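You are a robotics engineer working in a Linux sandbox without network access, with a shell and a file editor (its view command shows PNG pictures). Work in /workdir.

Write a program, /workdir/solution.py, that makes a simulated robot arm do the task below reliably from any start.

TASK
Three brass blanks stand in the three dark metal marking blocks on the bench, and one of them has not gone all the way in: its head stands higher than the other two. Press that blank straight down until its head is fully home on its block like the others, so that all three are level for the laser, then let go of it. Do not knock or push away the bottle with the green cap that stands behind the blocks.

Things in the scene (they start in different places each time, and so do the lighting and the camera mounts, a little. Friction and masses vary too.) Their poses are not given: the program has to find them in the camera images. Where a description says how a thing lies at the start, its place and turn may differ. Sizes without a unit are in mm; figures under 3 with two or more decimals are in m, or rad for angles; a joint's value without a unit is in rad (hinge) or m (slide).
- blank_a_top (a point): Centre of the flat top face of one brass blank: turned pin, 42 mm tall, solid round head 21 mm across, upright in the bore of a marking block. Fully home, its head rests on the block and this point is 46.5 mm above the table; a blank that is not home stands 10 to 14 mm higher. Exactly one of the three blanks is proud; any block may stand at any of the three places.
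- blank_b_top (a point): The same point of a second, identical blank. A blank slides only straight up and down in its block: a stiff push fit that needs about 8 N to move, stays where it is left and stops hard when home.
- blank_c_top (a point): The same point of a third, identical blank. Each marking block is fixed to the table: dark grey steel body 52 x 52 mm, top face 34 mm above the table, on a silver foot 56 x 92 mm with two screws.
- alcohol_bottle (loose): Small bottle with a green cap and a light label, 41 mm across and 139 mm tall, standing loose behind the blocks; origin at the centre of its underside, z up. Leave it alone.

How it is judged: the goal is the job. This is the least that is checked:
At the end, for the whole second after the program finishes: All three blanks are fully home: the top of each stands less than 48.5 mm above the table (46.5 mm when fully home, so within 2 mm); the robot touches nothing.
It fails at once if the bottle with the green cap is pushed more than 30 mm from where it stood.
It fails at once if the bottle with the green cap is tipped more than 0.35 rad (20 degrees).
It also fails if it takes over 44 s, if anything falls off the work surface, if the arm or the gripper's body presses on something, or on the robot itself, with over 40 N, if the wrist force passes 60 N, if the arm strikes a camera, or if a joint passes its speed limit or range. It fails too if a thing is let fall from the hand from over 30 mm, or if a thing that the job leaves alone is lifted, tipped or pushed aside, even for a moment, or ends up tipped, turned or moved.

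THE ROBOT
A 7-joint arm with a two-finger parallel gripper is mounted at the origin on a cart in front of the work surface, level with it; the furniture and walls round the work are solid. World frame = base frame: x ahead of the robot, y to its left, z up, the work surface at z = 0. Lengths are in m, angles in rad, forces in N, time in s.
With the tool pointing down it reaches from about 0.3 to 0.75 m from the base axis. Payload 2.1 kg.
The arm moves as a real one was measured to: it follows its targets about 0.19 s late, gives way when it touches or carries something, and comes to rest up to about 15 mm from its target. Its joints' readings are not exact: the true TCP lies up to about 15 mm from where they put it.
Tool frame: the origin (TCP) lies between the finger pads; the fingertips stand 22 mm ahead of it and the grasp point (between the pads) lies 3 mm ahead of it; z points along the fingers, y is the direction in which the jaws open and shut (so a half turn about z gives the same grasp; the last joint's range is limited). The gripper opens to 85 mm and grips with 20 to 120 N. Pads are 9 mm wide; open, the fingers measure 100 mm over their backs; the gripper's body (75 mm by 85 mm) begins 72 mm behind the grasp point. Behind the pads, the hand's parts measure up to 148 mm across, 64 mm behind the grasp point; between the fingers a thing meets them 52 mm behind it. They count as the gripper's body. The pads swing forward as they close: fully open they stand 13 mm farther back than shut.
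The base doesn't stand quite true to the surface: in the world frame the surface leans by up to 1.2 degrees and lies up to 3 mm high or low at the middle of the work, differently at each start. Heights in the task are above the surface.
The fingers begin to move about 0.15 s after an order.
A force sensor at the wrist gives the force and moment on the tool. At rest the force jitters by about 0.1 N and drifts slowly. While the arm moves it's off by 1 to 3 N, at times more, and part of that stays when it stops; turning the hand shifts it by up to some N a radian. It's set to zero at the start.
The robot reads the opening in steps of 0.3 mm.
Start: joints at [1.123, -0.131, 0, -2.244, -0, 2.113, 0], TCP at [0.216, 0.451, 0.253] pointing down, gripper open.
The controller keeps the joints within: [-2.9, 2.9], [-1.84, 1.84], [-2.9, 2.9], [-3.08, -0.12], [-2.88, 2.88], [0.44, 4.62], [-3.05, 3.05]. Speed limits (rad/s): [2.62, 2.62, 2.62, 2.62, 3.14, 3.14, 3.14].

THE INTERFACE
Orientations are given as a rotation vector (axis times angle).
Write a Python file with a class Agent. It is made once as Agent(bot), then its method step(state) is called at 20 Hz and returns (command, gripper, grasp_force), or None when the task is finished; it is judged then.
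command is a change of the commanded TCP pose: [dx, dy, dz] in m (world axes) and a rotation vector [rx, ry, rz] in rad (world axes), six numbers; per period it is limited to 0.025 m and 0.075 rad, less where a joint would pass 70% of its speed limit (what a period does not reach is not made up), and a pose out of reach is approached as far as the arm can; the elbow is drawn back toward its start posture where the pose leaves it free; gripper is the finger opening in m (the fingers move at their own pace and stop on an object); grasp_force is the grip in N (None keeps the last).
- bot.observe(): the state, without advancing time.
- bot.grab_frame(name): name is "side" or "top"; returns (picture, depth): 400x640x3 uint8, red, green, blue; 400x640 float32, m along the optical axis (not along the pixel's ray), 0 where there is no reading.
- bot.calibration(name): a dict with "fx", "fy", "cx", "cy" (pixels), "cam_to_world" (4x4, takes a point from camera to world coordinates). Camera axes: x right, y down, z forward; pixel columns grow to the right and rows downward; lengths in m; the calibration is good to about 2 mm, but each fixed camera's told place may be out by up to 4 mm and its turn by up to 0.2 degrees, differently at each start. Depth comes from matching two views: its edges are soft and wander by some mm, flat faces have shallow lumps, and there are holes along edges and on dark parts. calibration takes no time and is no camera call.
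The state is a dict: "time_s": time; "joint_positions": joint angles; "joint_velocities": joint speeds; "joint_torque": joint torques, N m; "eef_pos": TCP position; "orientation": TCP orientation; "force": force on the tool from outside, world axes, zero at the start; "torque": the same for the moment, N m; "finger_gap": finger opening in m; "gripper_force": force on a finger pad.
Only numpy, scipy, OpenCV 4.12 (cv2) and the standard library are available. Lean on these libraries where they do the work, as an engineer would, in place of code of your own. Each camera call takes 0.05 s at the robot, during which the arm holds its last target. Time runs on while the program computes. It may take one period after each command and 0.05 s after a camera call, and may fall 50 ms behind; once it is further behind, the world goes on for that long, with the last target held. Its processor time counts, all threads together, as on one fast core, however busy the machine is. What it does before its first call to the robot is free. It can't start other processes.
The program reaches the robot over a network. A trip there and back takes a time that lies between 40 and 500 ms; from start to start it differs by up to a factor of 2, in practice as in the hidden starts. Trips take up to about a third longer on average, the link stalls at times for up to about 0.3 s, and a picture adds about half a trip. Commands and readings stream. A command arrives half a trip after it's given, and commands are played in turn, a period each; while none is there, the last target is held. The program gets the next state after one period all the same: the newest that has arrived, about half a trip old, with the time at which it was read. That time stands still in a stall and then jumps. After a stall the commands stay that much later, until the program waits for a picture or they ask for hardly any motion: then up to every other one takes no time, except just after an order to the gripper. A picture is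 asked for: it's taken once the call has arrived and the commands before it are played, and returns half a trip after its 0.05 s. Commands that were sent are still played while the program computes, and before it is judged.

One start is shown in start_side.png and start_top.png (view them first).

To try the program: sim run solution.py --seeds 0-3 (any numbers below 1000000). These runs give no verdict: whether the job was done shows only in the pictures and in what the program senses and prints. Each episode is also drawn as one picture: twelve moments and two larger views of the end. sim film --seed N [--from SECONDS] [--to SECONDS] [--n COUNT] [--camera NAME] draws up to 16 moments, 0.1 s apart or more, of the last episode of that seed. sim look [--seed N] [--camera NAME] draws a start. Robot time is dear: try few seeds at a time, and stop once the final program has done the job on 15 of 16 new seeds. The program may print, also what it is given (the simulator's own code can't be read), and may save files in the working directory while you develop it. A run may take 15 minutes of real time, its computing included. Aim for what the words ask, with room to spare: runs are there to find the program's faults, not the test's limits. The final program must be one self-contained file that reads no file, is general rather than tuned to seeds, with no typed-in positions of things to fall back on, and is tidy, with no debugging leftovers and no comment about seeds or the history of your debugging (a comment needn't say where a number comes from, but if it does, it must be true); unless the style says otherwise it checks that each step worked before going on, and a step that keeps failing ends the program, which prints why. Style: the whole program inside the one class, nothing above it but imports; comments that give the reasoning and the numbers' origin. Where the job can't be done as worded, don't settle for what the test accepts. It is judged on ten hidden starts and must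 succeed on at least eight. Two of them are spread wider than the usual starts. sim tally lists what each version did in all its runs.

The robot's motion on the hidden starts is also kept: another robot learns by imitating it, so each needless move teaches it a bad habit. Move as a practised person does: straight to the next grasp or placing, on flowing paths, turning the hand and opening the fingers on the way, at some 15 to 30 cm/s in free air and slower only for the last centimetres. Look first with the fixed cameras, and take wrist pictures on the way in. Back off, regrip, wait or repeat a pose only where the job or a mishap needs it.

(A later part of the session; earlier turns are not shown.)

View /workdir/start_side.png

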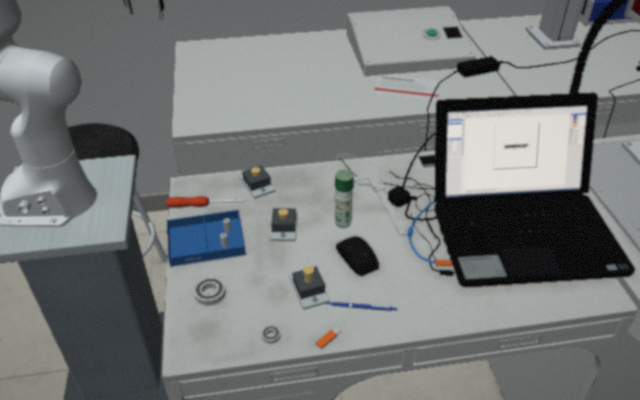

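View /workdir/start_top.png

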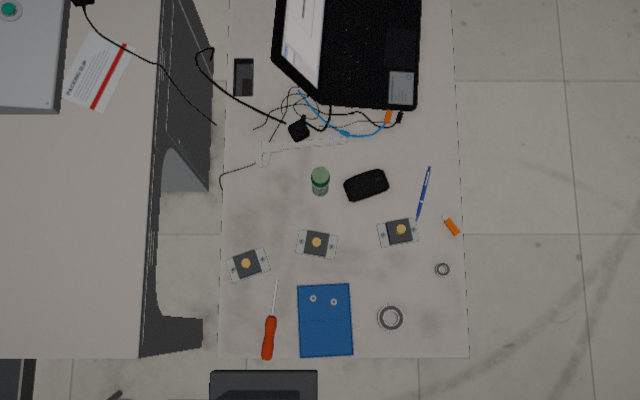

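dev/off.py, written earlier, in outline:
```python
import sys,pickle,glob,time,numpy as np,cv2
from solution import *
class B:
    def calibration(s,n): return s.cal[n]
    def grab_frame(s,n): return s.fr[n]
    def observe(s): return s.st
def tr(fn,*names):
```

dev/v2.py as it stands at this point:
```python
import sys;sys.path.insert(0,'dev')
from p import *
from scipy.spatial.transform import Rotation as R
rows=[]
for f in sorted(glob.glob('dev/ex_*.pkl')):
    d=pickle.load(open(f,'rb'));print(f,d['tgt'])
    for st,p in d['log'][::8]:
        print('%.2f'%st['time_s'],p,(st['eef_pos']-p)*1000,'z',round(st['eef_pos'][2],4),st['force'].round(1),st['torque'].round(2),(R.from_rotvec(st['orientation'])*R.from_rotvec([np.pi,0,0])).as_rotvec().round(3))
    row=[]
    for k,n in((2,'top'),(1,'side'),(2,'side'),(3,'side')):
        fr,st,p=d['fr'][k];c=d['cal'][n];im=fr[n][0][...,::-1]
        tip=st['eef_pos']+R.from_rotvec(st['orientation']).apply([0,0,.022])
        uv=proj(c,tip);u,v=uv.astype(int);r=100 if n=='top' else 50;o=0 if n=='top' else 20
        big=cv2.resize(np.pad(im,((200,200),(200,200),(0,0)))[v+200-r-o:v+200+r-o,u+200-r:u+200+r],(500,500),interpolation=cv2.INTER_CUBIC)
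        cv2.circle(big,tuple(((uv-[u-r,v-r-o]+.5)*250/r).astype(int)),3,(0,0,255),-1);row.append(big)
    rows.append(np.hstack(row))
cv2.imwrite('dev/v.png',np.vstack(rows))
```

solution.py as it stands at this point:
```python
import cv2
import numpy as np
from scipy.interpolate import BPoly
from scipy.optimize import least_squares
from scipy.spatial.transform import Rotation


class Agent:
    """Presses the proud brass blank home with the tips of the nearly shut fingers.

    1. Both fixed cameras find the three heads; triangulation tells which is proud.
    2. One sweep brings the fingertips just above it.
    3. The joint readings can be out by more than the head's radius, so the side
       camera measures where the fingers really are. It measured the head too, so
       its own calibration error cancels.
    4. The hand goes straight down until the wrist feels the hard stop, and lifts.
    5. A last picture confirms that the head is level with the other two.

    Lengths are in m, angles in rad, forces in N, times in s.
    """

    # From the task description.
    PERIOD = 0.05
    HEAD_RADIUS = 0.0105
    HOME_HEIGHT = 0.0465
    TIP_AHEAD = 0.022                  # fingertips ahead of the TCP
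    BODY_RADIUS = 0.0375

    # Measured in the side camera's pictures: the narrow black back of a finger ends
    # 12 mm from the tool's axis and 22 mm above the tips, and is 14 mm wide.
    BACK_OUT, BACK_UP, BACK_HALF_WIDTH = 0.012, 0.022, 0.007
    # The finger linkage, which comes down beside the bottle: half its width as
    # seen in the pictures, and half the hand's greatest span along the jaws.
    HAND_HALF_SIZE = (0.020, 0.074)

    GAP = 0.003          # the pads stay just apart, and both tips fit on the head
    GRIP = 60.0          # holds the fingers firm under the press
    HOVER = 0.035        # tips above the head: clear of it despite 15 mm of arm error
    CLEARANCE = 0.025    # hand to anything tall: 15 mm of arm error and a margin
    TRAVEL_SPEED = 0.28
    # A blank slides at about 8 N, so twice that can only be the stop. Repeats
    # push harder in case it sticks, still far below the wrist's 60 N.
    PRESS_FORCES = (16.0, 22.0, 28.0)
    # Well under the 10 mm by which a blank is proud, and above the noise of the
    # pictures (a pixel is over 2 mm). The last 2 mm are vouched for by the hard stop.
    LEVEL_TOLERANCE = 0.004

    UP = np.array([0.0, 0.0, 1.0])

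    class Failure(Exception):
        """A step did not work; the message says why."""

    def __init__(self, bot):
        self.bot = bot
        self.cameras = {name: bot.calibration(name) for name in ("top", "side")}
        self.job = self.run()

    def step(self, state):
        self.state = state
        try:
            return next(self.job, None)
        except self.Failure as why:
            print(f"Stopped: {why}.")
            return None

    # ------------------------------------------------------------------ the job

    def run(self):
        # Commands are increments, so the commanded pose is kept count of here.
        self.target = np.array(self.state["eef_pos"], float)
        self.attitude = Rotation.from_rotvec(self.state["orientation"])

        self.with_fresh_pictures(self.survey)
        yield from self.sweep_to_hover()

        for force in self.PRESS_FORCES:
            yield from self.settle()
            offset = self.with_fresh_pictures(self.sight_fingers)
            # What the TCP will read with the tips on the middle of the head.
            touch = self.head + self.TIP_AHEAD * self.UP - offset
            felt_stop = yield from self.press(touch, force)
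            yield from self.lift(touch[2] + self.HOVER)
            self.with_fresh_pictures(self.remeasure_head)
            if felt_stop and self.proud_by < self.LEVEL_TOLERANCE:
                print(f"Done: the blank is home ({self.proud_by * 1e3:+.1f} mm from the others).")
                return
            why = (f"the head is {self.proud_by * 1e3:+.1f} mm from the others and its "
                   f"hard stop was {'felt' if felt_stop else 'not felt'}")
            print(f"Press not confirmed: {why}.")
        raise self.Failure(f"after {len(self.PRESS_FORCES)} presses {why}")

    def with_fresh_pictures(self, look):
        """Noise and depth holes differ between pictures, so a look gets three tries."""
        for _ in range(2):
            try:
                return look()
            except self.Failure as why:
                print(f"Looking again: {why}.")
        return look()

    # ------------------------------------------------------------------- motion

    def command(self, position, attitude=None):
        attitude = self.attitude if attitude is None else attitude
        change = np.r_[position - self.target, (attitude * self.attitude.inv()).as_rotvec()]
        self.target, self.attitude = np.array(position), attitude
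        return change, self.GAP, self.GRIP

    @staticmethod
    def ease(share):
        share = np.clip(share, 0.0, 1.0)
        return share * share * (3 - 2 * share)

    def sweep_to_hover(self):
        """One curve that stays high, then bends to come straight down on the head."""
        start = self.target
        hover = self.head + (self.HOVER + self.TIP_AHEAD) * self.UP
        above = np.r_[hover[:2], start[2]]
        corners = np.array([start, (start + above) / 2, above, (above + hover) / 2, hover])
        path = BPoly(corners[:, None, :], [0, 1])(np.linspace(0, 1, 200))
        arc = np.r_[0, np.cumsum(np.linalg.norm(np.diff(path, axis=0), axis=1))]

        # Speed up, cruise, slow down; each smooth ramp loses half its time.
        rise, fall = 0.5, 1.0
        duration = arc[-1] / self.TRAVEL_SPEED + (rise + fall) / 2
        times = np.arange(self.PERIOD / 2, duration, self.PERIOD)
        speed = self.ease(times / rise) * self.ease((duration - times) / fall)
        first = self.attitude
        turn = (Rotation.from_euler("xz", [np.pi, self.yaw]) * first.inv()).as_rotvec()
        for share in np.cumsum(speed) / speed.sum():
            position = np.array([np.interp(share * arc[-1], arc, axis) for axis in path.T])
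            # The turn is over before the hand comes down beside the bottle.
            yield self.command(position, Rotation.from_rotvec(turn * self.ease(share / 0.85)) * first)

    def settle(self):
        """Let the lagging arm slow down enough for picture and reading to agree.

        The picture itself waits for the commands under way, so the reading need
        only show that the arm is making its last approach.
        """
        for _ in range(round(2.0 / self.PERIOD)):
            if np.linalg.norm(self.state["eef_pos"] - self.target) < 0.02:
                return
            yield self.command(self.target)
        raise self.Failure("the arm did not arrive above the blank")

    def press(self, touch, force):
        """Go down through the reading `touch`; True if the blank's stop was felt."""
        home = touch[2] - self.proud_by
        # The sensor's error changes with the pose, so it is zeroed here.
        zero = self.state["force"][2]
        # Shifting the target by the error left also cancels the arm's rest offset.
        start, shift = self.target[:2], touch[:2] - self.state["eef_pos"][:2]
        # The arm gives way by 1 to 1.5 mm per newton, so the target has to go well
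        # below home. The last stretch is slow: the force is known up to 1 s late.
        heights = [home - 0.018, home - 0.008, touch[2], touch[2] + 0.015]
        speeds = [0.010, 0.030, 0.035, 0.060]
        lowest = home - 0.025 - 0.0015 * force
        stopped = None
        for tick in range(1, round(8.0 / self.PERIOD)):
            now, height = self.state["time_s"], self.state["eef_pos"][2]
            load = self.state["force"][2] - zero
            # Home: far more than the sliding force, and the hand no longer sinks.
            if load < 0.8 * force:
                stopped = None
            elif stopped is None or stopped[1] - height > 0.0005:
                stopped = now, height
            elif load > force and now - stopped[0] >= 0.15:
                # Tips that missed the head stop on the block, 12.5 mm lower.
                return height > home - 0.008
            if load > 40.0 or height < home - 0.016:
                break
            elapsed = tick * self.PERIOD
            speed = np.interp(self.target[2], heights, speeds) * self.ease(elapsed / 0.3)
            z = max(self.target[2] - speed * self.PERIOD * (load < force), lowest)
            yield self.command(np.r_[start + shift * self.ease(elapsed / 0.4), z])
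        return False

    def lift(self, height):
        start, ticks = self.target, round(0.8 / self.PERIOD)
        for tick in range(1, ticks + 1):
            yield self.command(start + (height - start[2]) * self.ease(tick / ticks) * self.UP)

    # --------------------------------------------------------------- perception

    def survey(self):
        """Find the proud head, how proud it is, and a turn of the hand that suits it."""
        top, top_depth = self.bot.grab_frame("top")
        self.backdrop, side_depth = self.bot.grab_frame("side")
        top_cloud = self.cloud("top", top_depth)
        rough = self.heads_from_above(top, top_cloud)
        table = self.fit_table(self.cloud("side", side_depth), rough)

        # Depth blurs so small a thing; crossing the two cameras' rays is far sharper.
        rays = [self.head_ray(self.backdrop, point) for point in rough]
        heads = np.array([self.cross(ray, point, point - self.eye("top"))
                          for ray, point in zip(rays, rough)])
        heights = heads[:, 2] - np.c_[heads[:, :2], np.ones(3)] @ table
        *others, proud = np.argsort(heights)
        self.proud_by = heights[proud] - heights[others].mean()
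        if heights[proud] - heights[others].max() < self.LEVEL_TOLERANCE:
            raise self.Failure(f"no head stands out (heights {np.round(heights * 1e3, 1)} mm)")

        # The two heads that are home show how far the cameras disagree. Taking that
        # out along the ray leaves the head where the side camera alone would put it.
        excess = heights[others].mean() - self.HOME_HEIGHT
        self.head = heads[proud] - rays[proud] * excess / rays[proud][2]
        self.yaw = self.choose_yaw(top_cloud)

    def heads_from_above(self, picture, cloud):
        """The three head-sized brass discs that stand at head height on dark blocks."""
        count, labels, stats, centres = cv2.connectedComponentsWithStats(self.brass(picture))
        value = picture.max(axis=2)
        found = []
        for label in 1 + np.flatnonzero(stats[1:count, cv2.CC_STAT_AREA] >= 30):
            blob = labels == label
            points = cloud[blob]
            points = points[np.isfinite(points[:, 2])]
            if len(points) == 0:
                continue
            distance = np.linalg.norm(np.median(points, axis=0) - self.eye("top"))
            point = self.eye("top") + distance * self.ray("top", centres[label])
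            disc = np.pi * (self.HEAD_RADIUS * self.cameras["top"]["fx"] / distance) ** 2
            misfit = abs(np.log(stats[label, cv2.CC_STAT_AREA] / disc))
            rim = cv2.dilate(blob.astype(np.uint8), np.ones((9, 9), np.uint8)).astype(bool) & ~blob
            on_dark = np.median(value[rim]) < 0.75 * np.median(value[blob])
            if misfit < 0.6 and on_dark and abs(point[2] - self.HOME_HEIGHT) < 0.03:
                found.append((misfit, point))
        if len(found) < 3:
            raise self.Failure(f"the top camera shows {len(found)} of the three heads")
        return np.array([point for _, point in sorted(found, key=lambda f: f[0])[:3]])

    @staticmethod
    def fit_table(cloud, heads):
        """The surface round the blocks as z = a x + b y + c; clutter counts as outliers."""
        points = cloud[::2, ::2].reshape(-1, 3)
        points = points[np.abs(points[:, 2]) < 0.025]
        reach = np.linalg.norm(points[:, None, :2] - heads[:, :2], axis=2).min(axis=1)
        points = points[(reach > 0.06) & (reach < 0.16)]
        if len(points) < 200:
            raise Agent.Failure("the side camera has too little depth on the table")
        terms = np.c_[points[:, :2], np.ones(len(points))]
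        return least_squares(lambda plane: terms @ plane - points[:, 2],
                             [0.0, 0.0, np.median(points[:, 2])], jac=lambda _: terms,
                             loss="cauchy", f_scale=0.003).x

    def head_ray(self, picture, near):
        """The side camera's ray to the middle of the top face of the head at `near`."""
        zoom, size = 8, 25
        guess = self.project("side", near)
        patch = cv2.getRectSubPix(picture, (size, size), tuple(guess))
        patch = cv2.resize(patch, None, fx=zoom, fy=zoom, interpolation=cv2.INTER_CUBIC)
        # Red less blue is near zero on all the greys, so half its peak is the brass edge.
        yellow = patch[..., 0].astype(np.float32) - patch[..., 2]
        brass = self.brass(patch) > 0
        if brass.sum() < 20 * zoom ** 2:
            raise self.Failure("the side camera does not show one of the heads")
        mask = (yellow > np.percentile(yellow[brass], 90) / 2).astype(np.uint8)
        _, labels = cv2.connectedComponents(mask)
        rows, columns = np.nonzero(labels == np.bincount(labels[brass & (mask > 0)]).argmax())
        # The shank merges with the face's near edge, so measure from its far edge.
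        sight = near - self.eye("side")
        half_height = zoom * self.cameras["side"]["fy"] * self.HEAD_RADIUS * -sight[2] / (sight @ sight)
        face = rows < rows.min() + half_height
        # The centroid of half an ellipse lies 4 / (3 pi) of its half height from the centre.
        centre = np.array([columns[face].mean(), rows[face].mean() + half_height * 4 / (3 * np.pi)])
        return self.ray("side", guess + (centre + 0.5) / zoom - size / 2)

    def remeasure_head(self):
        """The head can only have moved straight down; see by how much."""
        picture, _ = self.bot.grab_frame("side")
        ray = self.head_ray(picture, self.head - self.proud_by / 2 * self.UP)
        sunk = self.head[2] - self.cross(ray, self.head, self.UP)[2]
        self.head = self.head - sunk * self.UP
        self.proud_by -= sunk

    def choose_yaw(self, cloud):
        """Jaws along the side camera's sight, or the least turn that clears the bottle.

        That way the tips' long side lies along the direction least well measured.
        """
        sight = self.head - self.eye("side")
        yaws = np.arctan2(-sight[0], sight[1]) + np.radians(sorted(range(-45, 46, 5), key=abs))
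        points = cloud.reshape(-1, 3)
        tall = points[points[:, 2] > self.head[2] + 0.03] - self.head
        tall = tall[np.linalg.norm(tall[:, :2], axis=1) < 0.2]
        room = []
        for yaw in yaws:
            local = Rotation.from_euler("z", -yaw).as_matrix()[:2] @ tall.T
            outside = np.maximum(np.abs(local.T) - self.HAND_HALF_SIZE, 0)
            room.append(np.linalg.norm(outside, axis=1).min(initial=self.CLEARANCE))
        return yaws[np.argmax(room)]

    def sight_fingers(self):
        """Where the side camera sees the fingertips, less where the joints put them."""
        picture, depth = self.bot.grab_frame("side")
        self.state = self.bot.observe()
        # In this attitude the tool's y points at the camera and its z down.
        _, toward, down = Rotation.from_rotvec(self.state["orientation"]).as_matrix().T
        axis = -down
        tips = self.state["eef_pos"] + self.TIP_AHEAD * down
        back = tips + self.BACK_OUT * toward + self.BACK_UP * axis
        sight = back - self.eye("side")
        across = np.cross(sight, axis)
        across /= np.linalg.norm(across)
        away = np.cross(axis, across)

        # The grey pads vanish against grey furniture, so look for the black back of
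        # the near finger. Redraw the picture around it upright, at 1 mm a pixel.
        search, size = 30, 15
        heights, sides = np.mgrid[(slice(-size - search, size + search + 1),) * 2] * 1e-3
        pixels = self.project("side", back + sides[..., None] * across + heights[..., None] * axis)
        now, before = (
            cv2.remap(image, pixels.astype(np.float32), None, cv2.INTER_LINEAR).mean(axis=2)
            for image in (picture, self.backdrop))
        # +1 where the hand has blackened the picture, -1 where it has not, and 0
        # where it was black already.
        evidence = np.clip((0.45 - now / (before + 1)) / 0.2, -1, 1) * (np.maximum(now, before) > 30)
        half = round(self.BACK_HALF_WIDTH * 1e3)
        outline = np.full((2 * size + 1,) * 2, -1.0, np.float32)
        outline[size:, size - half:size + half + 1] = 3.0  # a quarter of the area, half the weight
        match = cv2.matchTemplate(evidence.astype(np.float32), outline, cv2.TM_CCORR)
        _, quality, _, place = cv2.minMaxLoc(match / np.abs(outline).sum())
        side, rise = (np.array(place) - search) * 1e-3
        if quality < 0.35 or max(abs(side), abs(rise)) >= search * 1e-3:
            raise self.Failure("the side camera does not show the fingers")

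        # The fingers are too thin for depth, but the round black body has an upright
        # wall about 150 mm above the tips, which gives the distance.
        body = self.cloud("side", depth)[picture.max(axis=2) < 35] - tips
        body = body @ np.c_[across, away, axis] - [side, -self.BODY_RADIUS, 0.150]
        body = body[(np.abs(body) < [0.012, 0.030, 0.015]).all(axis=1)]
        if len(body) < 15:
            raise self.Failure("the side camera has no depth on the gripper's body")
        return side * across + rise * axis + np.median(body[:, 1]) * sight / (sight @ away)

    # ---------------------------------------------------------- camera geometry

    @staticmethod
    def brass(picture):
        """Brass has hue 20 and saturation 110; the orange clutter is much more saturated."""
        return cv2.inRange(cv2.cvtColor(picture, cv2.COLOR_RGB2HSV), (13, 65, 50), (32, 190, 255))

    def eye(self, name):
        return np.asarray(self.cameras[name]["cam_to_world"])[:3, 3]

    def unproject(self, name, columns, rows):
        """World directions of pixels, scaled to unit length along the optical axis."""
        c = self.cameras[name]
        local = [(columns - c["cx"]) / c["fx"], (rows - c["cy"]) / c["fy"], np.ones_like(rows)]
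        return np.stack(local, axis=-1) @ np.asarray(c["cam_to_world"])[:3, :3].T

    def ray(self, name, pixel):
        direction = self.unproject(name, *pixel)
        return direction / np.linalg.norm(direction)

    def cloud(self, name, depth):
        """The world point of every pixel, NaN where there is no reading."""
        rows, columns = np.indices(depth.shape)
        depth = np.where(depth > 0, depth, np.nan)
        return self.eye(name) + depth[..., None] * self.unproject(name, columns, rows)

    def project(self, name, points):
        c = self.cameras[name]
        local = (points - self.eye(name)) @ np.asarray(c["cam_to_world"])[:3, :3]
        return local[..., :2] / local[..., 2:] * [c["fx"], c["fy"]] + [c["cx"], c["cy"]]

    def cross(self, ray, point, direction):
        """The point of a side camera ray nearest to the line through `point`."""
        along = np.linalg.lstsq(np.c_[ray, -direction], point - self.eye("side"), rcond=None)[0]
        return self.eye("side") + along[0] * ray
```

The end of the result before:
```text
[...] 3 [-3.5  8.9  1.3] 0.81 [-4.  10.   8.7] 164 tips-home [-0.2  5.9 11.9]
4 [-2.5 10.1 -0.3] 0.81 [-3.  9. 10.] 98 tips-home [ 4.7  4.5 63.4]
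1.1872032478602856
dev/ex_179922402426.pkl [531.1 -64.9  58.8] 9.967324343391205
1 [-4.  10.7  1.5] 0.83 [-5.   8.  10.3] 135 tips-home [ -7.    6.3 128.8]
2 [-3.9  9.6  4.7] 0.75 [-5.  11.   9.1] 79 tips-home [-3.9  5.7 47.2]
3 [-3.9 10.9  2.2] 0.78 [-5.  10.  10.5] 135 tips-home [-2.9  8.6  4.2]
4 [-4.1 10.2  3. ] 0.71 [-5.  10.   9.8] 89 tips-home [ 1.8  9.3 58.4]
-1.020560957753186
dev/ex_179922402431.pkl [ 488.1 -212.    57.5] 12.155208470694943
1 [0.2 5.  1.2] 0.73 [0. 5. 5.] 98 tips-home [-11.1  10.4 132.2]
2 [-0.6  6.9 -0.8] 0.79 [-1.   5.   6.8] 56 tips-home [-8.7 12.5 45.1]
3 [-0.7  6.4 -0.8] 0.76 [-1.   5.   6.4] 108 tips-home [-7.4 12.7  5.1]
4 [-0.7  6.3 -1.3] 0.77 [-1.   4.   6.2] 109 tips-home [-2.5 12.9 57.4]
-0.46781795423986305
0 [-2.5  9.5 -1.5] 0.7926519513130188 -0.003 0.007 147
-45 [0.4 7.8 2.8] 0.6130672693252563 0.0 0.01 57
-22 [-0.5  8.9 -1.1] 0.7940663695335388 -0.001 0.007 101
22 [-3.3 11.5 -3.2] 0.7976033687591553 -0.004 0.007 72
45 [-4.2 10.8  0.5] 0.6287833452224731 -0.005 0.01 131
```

```bash
cd /workdir; python3 - <<'E'
s=open('solution.py').read()
a=s.index("            felt_stop = yield");b=s.index('            print(f"Press not')
s=s[:a]+'''            stroke = yield from self.press(touch, force)
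            yield from self.lift(touch[2] + self.HOVER)
            sunk = self.with_fresh_pictures(self.remeasure_head)
            if self.proud_by > self.LEVEL_TOLERANCE:
                why = f"the head still stands {self.proud_by * 1e3:.1f} mm proud"
            elif stroke is None:
                why = "no hard stop was felt"
            elif stroke < sunk - self.LEVEL_TOLERANCE:
                why = "the tips slipped off the head before the stop"
            else:
                print(f"Done: the blank is home ({self.proud_by * 1e3:+.1f} mm from the others).")
                return
'''+s[b:]
s=s.replace('''"""Go down through the reading `touch`; True if the blank's stop was felt."""''','''"""Go down through the reading `touch` to a hard stop.

        Returns how far the hand sank under unbroken load, or None if no stop came.
        """''')
s=s.replace("        stopped = None\n        for tick","        stopped, unloaded = None, self.state[\"eef_pos\"][2]\n        for tick")
s=s.replace('''            # Home: far more''','''            if load < 3.0:
                unloaded = height
            # Home: far more''')
s=s.replace('''                # Tips that missed the head stop on the block, 12.5 mm lower.
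                return height > home - 0.008
            if load > 40.0 or height < home - 0.016:
''','''                return unloaded - height
            # Even tips that miss the head meet the block, 12.5 mm below home.
            if load > 40.0 or height < home - 0.022:
''')
s=s.replace("        return False\n","        return None\n")
s=s.replace("        self.proud_by -= sunk\n","        self.proud_by -= sunk\n        return sunk\n")
s=s.replace("0.012, 0.022, 0.007","0.012, 0.026, 0.007").replace("and 22 mm above","and 26 mm above")
open('solution.py','w').write(s)
E
cat > dev/wrap.txt <<'E'

import pickle,time
np.set_printoptions(precision=1,suppress=True,linewidth=160)
Base=Agent
class Spy:
    def __init__(s,b): s.b=b;s.fr=[]
    def calibration(s,n): return s.b.calibration(n)
    def observe(s): return s.b.observe()
    def grab_frame(s,n):
        f=s.b.grab_frame(n);s.fr.append((n,f,s.b.observe()));return f
class Agent(Base):
    def __init__(s,bot): super().__init__(Spy(bot));s.log=[]
    def step(s,st):
        r=super().step(st);s.log.append((st,s.target.copy()))
        if r is None:
            n='/workdir/dev/run_%d.pkl'%(time.time()*1000);print(n)
            pickle.dump(dict(log=s.log,fr=s.bot.fr,cal=s.cameras),open(n,'wb'))
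        return r
    def survey(s):
        super().survey();print('head',s.head*1e3,'proud %.1f yaw %.0f'%(s.proud_by*1e3,np.degrees(s.yaw)))
    def sight_fingers(s):
        r=super().sight_fingers();print('t %.2f off'%s.state['time_s'],r*1e3,'rest',(s.state['eef_pos']-s.target)*1e3);return r
    def press(s,touch,force):
        f0=s.state['force'];r=yield from super().press(touch,force)
        print('t %.2f stroke'%s.state['time_s'],r and round(r*1e3,1),'stop-home',(s.state['eef_pos']-touch+s.proud_by*s.UP)*1e3,'F',s.state['force']-f0);return r
E
cat solution.py dev/wrap.txt > dev/t.py; sim run dev/t.py --seeds 3-6
```

```text
seed 3: ran (10.23 s, 0.07 s of it while the program computed)
  peaks (forces smoothed over 0.04 s; joint_speed as a share of its limit): {'wrist_N': 19.69, 'joint_speed': 0.27}
  printed:
    head [ 485.2 -225.2   48.3] proud 10.0 yaw -6
    t 5.17 off [ -1.2   8.6 -10. ] rest [-6.4  2.5 -1.6]
    t 7.43 stroke 12.2 stop-home [-1.6 -0.2 -2.5] F [-7.2  1.8 16.1]
    Done: the blank is home (-0.9 mm from the others).
    /workdir/dev/run_1799224374515.pkl
seed 4: ran (7.17 s, 0.06 s of it while the program computed)
  peaks (forces smoothed over 0.04 s; joint_speed as a share of its limit): {'wrist_N': 1.42, 'joint_speed': 0.25}
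  printed:
    head [ 599.4 -161.    57.4] proud 11.2 yaw -10
    Looking again: the side camera has no depth on the gripper's body.
    Looking again: the side camera has no depth on the gripper's body.
    Stopped: the side camera has no depth on the gripper's body.
    /workdir/dev/run_1799224373973.pkl
seed 5: ran (10.82 s)
  peaks (forces smoothed over 0.04 s; joint_speed as a share of its limit): {'wrist_N': 19.0, 'joint_speed': 0.3}
  printed:
    head [ 497.3 -350.9   57.1] proud 10.1 yaw -4
    t 5.58 off [-3.6  5.1 -0.4] rest [-5.   4.3 -2.6]
    t 8.05 stroke 15.3 stop-home [-0.3  3.   0. ] F [-5.2  3.7 16.2]
    Done: the blank is home (-0.8 mm from the others).
    /workdir/dev/run_1799224375227.pkl
seed 6: ran (9.89 s, 0.05 s of it while the program computed)
  peaks (forces smoothed over 0.04 s; joint_speed as a share of its limit): {'wrist_N': 17.81, 'joint_speed': 0.3}
  printed:
    head [ 496.9 -351.3   59.3] proud 8.0 yaw -5
    t 5.37 off [ 0.8  8.8 -0.7] rest [-4.7  4.4 -2.7]
    t 7.31 stroke 12.1 stop-home [-1.   2.5  2.4] F [-6.   4.3 16.4]
    Done: the blank is home (-1.4 mm from the others).
    /workdir/dev/run_1799224375225.pkl
seed 3 drawn, picture: /workdir/pics/film_12_3.png
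seed 4 drawn, picture: /workdir/pics/film_12_4.png
seed 5 drawn, picture: /workdir/pics/film_12_5.png
seed 6 drawn, picture: /workdir/pics/film_12_6.png
4 run
```

```bash
cd /workdir; cat > dev/v7.py <<'E'
import sys;sys.path.insert(0,'dev')
from off import *
d=pickle.load(open(sys.argv[1],'rb'));b=B();b.cal=d['cal'];b.fr={n:f for n,f,_ in d['fr'][:2]};a=Agent(b);a.survey();row=[]
for n,(im,D),st in d['fr'][2:]:
    ax=-Rotation.from_rotvec(st['orientation']).apply([0,0,1])
    tips=st['eef_pos']-.022*ax
    s=tips-a.eye('side');ac=np.cross(s,ax);ac/=np.linalg.norm(ac);aw=np.cross(ax,ac)
    h,w=np.mgrid[260:-60:-.4,-60:60:.4]*1e-3
    px=a.project('side',tips+w[...,None]*ac+h[...,None]*ax).astype('f4')
    o=cv2.remap(im,px,None,cv2.INTER_CUBIC)[...,::-1]
    P=(a.cloud('side',D)-tips)@np.c_[ac,aw,ax]
    z=cv2.applyColorMap(np.clip(np.nan_to_num(-P[...,1]+.01)/.08*255,0,255).astype('u1'),cv2.COLORMAP_JET);z[D==0]=0
    row+=[o,cv2.remap(z,px,None,0)]
    P=P.reshape(-1,3);dk=im.max(2).ravel()<35
    print([(round(float(np.median(P[m,1]))*1e3,1),int(m.sum()),int(dk[m].sum())) for h in(.11,.13,.15,.17,.19) for m in[(abs(P-[0,-.04,h])<[.012,.03,.01]).all(1)]])
cv2.imwrite('dev/v7.png',np.hstack(row))
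E
python3 dev/v7.py dev/run_1799224373973.pkl
```

View /workdir/dev/v7.png

View /workdir/pics/film_12_4.png

```text
[(-35.6, 82, 0), (-35.5, 74, 1), (-34.6, 92, 9), (-32.0, 97, 3), (-39.0, 67, 0)]
[(-35.3, 92, 0), (-35.1, 79, 3), (-36.7, 88, 7), (-35.4, 89, 3), (-43.4, 65, 0)]
[(-33.6, 88, 2), (-32.1, 84, 7), (-34.5, 80, 7), (-35.4, 89, 4), (-42.3, 78, 0)]
```

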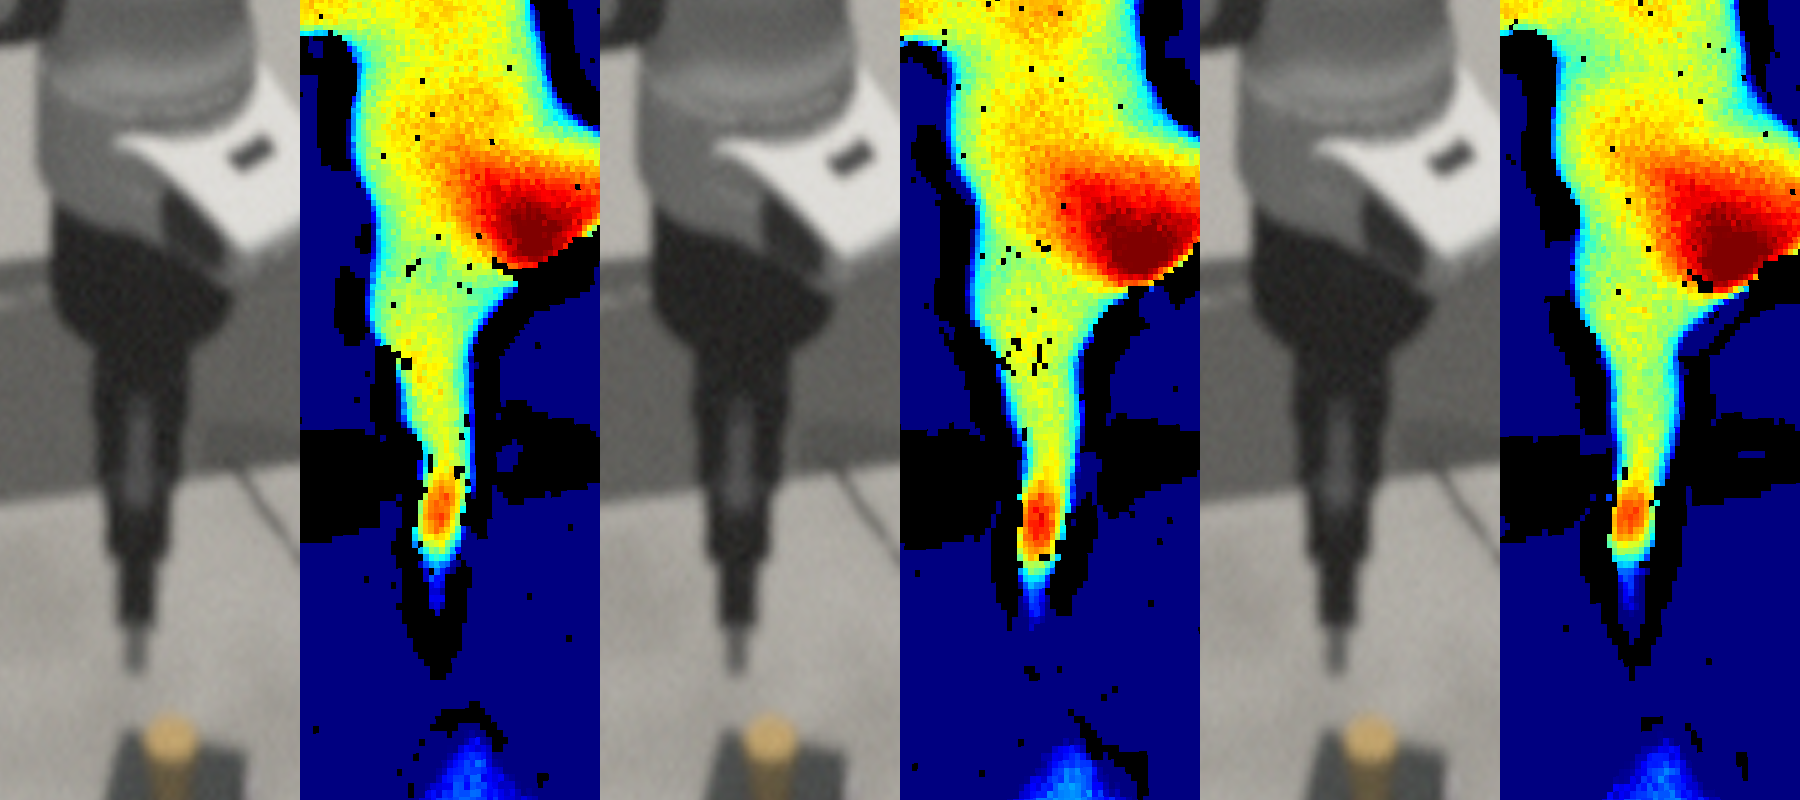

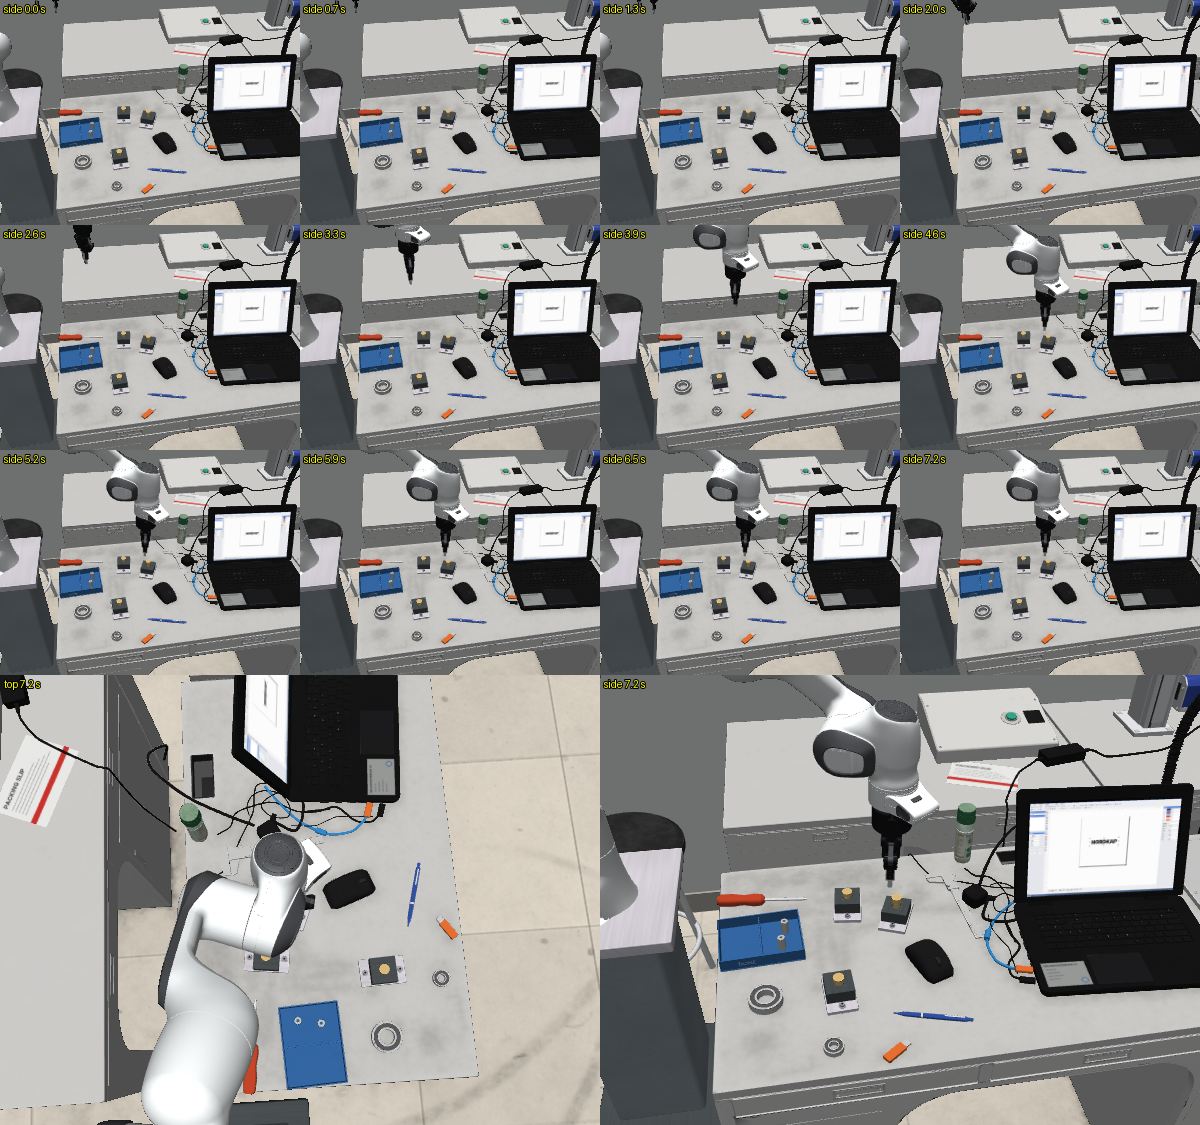

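```bash
cd /workdir; for s in 9 14 19 24 29 34 39 44 8 13 18 23; do sim look --seed $s --camera side; done; ls pics
```

```text
picture: /workdir/pics/look_1.png
picture: /workdir/pics/look_2.png
picture: /workdir/pics/look_3.png
picture: /workdir/pics/look_4.png
picture: /workdir/pics/look_5.png
picture: /workdir/pics/look_6.png
picture: /workdir/pics/look_7.png
picture: /workdir/pics/look_8.png
picture: /workdir/pics/look_9.png
picture: /workdir/pics/look_10.png
picture: /workdir/pics/look_11.png
picture: /workdir/pics/look_12.png
film_12_3.png
film_12_4.png
film_12_5.png
film_12_6.png
film_7_0.png
film_7_1.png
film_7_2.png
film_8_0.png
look_1.png
look_10.png
look_11.png
look_12.png
look_2.png
look_3.png
look_4.png
look_5.png
look_6.png
look_7.png
look_8.png
look_9.png
```

```bash
cd /workdir; python3 - <<'E'
import cv2,numpy as np
I=[cv2.imread(f'pics/look_{i}.png') for i in range(1,13)]
for i in I: print(i.shape,np.percentile(i,[1,50,80],axis=(0,1)).tolist())
cv2.imwrite('dev/v8.png',np.vstack([np.hstack(I[k:k+3]) for k in range(0,12,3)]))
E
```

View /workdir/dev/v8.png

```text
(400, 640, 3) [[28.0, 28.0, 29.0], [122.0, 123.0, 124.0], [165.0, 172.0, 175.0]]
(400, 640, 3) [[4.0, 4.0, 4.0], [107.0, 111.0, 113.0], [141.0, 146.0, 148.0]]
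(400, 640, 3) [[3.0, 3.0, 3.0], [103.0, 104.0, 105.0], [138.0, 141.0, 141.0]]
(400, 640, 3) [[7.0, 7.0, 7.0], [124.0, 123.0, 124.0], [164.0, 170.0, 172.0]]
(400, 640, 3) [[29.0, 29.0, 29.0], [118.0, 121.0, 123.0], [153.0, 158.0, 159.0]]
(400, 640, 3) [[24.0, 25.0, 25.0], [113.0, 115.0, 118.0], [143.0, 147.0, 149.0]]
(400, 640, 3) [[19.0, 19.0, 19.0], [112.0, 112.0, 115.0], [137.0, 139.0, 142.0]]
(400, 640, 3) [[25.0, 25.0, 25.0], [114.0, 115.0, 117.0], [151.0, 154.0, 156.0]]
(400, 640, 3) [[27.0, 27.0, 28.0], [117.0, 119.0, 124.0], [158.0, 162.0, 166.0]]
(400, 640, 3) [[5.0, 4.0, 4.0], [108.0, 108.0, 108.0], [150.0, 156.0, 158.0]]
(400, 640, 3) [[6.0, 6.0, 6.0], [114.0, 114.0, 117.0], [156.0, 160.0, 162.0]]
(400, 640, 3) [[4.0, 4.0, 4.0], [98.0, 101.0, 102.0], [141.0, 150.0, 152.0]]
```

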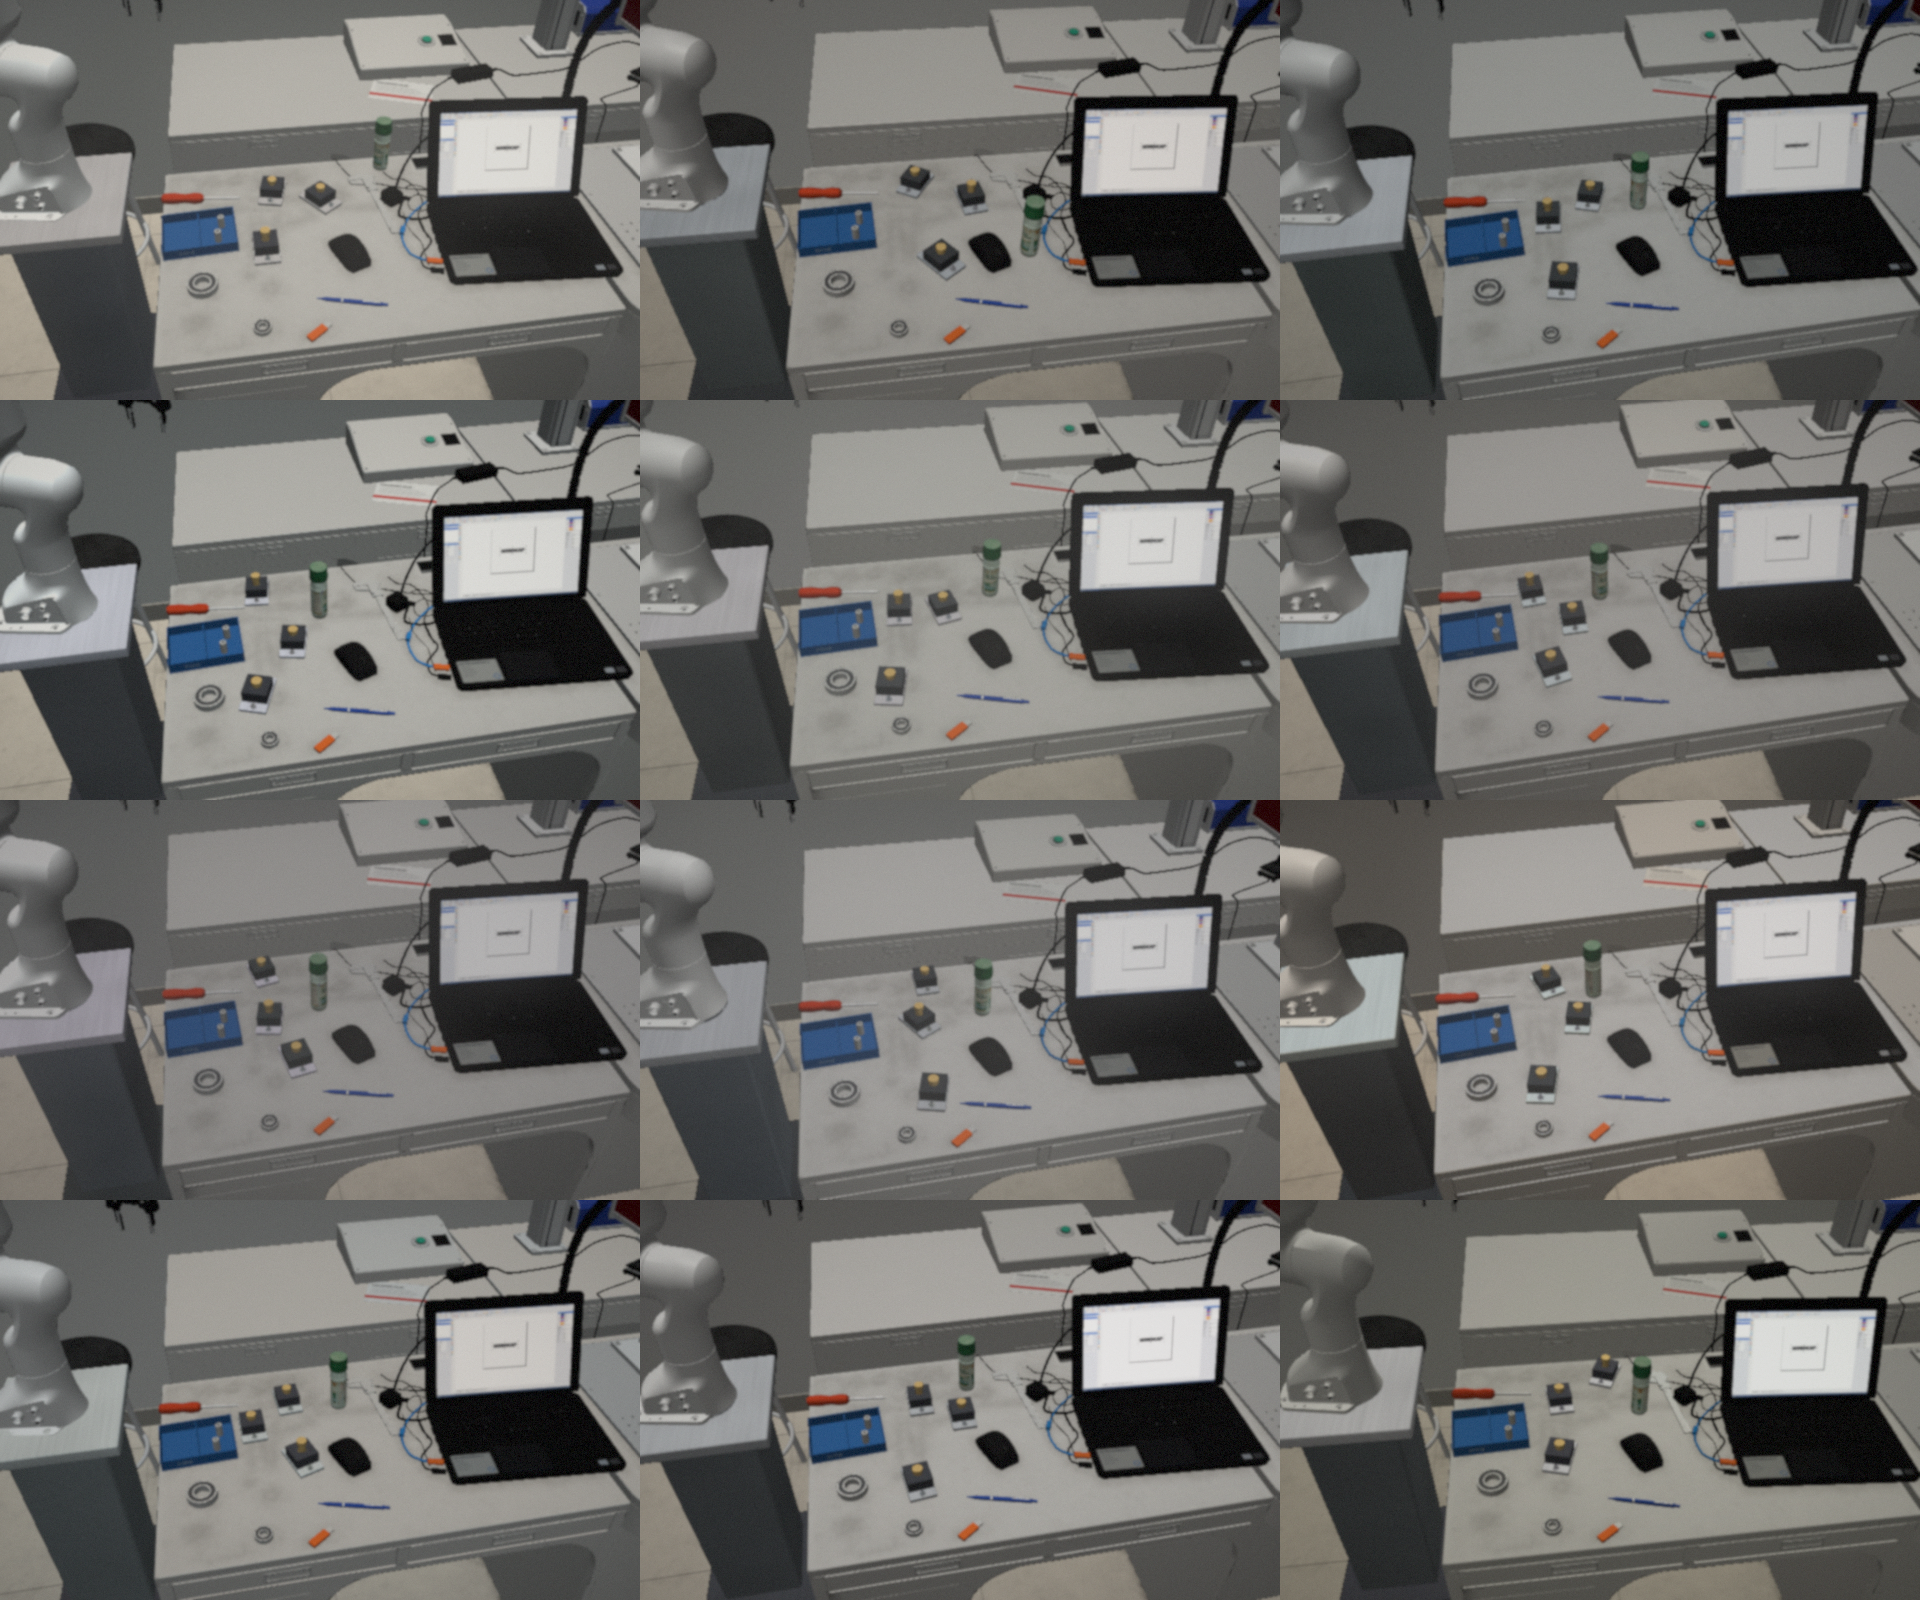

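```bash
cd /workdir; python3 - <<'E'
s=open('solution.py').read()
s=s.replace('top, top_depth = self.bot.grab_frame("top")','top, top_depth = self.grab("top")').replace('self.bot.grab_frame("side")','self.grab("side")')
s=s.replace('''    @staticmethod
    def brass(''','''    def grab(self, name):
        """A picture freed of haze and colour cast, and its depth.

        The darkest things in view are black and the benches are light grey, so
        each channel is stretched to put those at 0 and 160.
        """
        picture, depth = self.bot.grab_frame(name)
        black, grey = np.percentile(picture[::4, ::4], [1, 80], axis=(0, 1))
        levels = np.clip((np.arange(256)[:, None] - black) * 160 / (grey - black), 0, 255)
        return cv2.LUT(picture, levels[None].astype(np.uint8)), depth

    @staticmethod
    def brass(''')
s=s.replace('''        # +1 where the hand has blackened the picture, -1 where it has not, and 0
        # where it was black already.
        evidence = np.clip((0.45 - now / (before + 1)) / 0.2, -1, 1) * (np.maximum(now, before) > 30)
''','''        # +1 where the hand has blackened the picture, -1 where it has not, and 0
        # where it was black already. Haze is uneven, so black is taken from the patch.
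        black = np.percentile(now, 1)
        left = (now - black) / np.maximum(before - black, 1)
        evidence = np.clip((0.45 - left) / 0.2, -1, 1) * (np.maximum(now, before) > black + 15)
''')
s=s.replace('''self.cloud("side", depth)[picture.max(axis=2) < 35] - tips''','''self.cloud("side", depth).reshape(-1, 3) - tips''').replace("round black body","round body")
s=s.replace("camera geometry","------- cameras")
open('solution.py','w').write(s)
E
cat > dev/off2.py <<'E'
import sys;sys.path.insert(0,'dev')
from off import *
rng=np.random.default_rng(0)
def sets():
    for f in sorted(glob.glob('dev/run_*.pkl')):
        d=pickle.load(open(f,'rb'));yield f,d['cal'],{n:x for n,x,_ in d['fr'][:2]},d['fr'][2][1],d['fr'][2][2],d['fr'][-1][1]
    for f in sorted(glob.glob('dev/ex_*.pkl')):
        d=pickle.load(open(f,'rb'));yield f,d['cal'],d['fr'][0][0],d['fr'][2][0]['side'],d['fr'][2][1],d['fr'][4][0]['side']
for f,cal,first,hov,st,last in sets():
    res=[]
    for k in range(int(sys.argv[1])):
        g=rng.uniform(.6,1.25)*rng.uniform(.9,1.1,3);ga=rng.uniform(.8,1.25);hz=rng.uniform(0,.15)
        T=lambda x:x if k==0 else (np.clip((((x[0]/255)**ga*g)*(1-hz)+hz)*255+rng.normal(0,2,x[0].shape),0,255).astype('u1'),x[1])
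        b=B();b.cal=cal;b.fr={n:T(x) for n,x in first.items()};a=Agent(b)
        try:
            _,o=tr(a.survey,'heights','top','rough');p=a.proud_by;h=a.head
            if k==0:
                hs=[]
                for n,im in(('top',o['top']),('side',a.backdrop)):
                    u,v=a.project(n,o['rough'][0] if n=='top' else h).round().astype(int);hs.append(cv2.cvtColor(im,cv2.COLOR_RGB2HSV)[v,u])
                print(f,np.sort(o['heights'])*1e3,hs)
            b.fr={'side':T(hov)};b.st=st;r,o=tr(a.sight_fingers,'quality','body');b.fr={'side':T(last)};a.remeasure_head()
            res.append(np.r_[h*1e3,p*1e3,r*1e3,o['quality']*100,len(o['body']),a.proud_by*1e3])
        except Agent.Failure as e: print('FAIL',g,ga,hz,e)
    res=np.array(res);print('   ',res[0],' maxdev',abs(res-res[0]).max(0))
E
python3 dev/off2.py 15
```

```text
dev/run_1799224373973.pkl [41.6 42.  52.9] [array([ 22, 117, 172], dtype=uint8), array([ 20, 121, 175], dtype=uint8)]
    [ 599.4 -161.3   57.2   11.1   -4.7    2.7   -6.5   82.5  155.    11. ]  maxdev [0.3 0.7 0.6 0.6 0.  0.  1.  0.8 0.  0.9]
dev/run_1799224374515.pkl [47.8 50.  59.1] [array([ 21, 119, 190], dtype=uint8), array([ 20, 112, 176], dtype=uint8)]
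    [ 485.2 -225.5   48.5   10.2   -1.2    8.6  -10.    80.5  128.    -0.8]  maxdev [0.3 0.2 0.3 0.3 0.  0.  1.  2.3 0.  0.4]
dev/run_1799224375225.pkl [50.2 51.  58.5] [array([ 21, 118, 173], dtype=uint8), array([ 19, 116, 178], dtype=uint8)]
    [ 496.9 -351.5   59.2    7.9    0.8    8.8   -1.7   80.6  154.    -1.4]  maxdev [0.2 0.5 0.4 0.4 0.  0.  1.  2.2 0.  0.5]
dev/run_1799224375227.pkl [43.6 43.8 54. ] [array([ 22, 121, 173], dtype=uint8), array([ 20, 112, 180], dtype=uint8)]
    [ 497.3 -351.2   57.3   10.3   -3.6    5.1   -1.4   82.9  104.    -0.6]  maxdev [0.2 0.5 0.5 0.5 0.  0.  1.  2.5 0.  0.7]
dev/ex_179922402416.pkl [51.6 52.3 64.2] [array([ 22, 114, 190], dtype=uint8), array([ 20, 112, 178], dtype=uint8)]
    [ 452.5 -339.5   52.8   12.3   -2.4    9.2   -4.4   83.5  109.     1.2]  maxdev [0.3 0.3 0.7 0.7 0.  0.  1.  1.6 0.  0.5]
dev/ex_179922402426.pkl [49.8 50.1 60.2] [array([ 21, 117, 176], dtype=uint8), array([ 20, 113, 187], dtype=uint8)]
    [531.1 -65.1  59.1  10.3  -4.    9.5  -0.3  82.3  79.   -1.1]  maxdev [0.2 0.7 0.6 0.6 0.  0.  1.  3.4 0.  0.6]
dev/ex_179922402431.pkl [41.1 42.3 53.6] [array([ 22, 111, 179], dtype=uint8), array([ 20, 114, 179], dtype=uint8)]
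    [ 488.1 -212.5   57.2   11.9   -0.7    6.9   -5.8   83.5   56.    -0.5]  maxdev [0.3 0.6 0.7 0.7 0.  0.  1.  3.3 0.  0.6]
```

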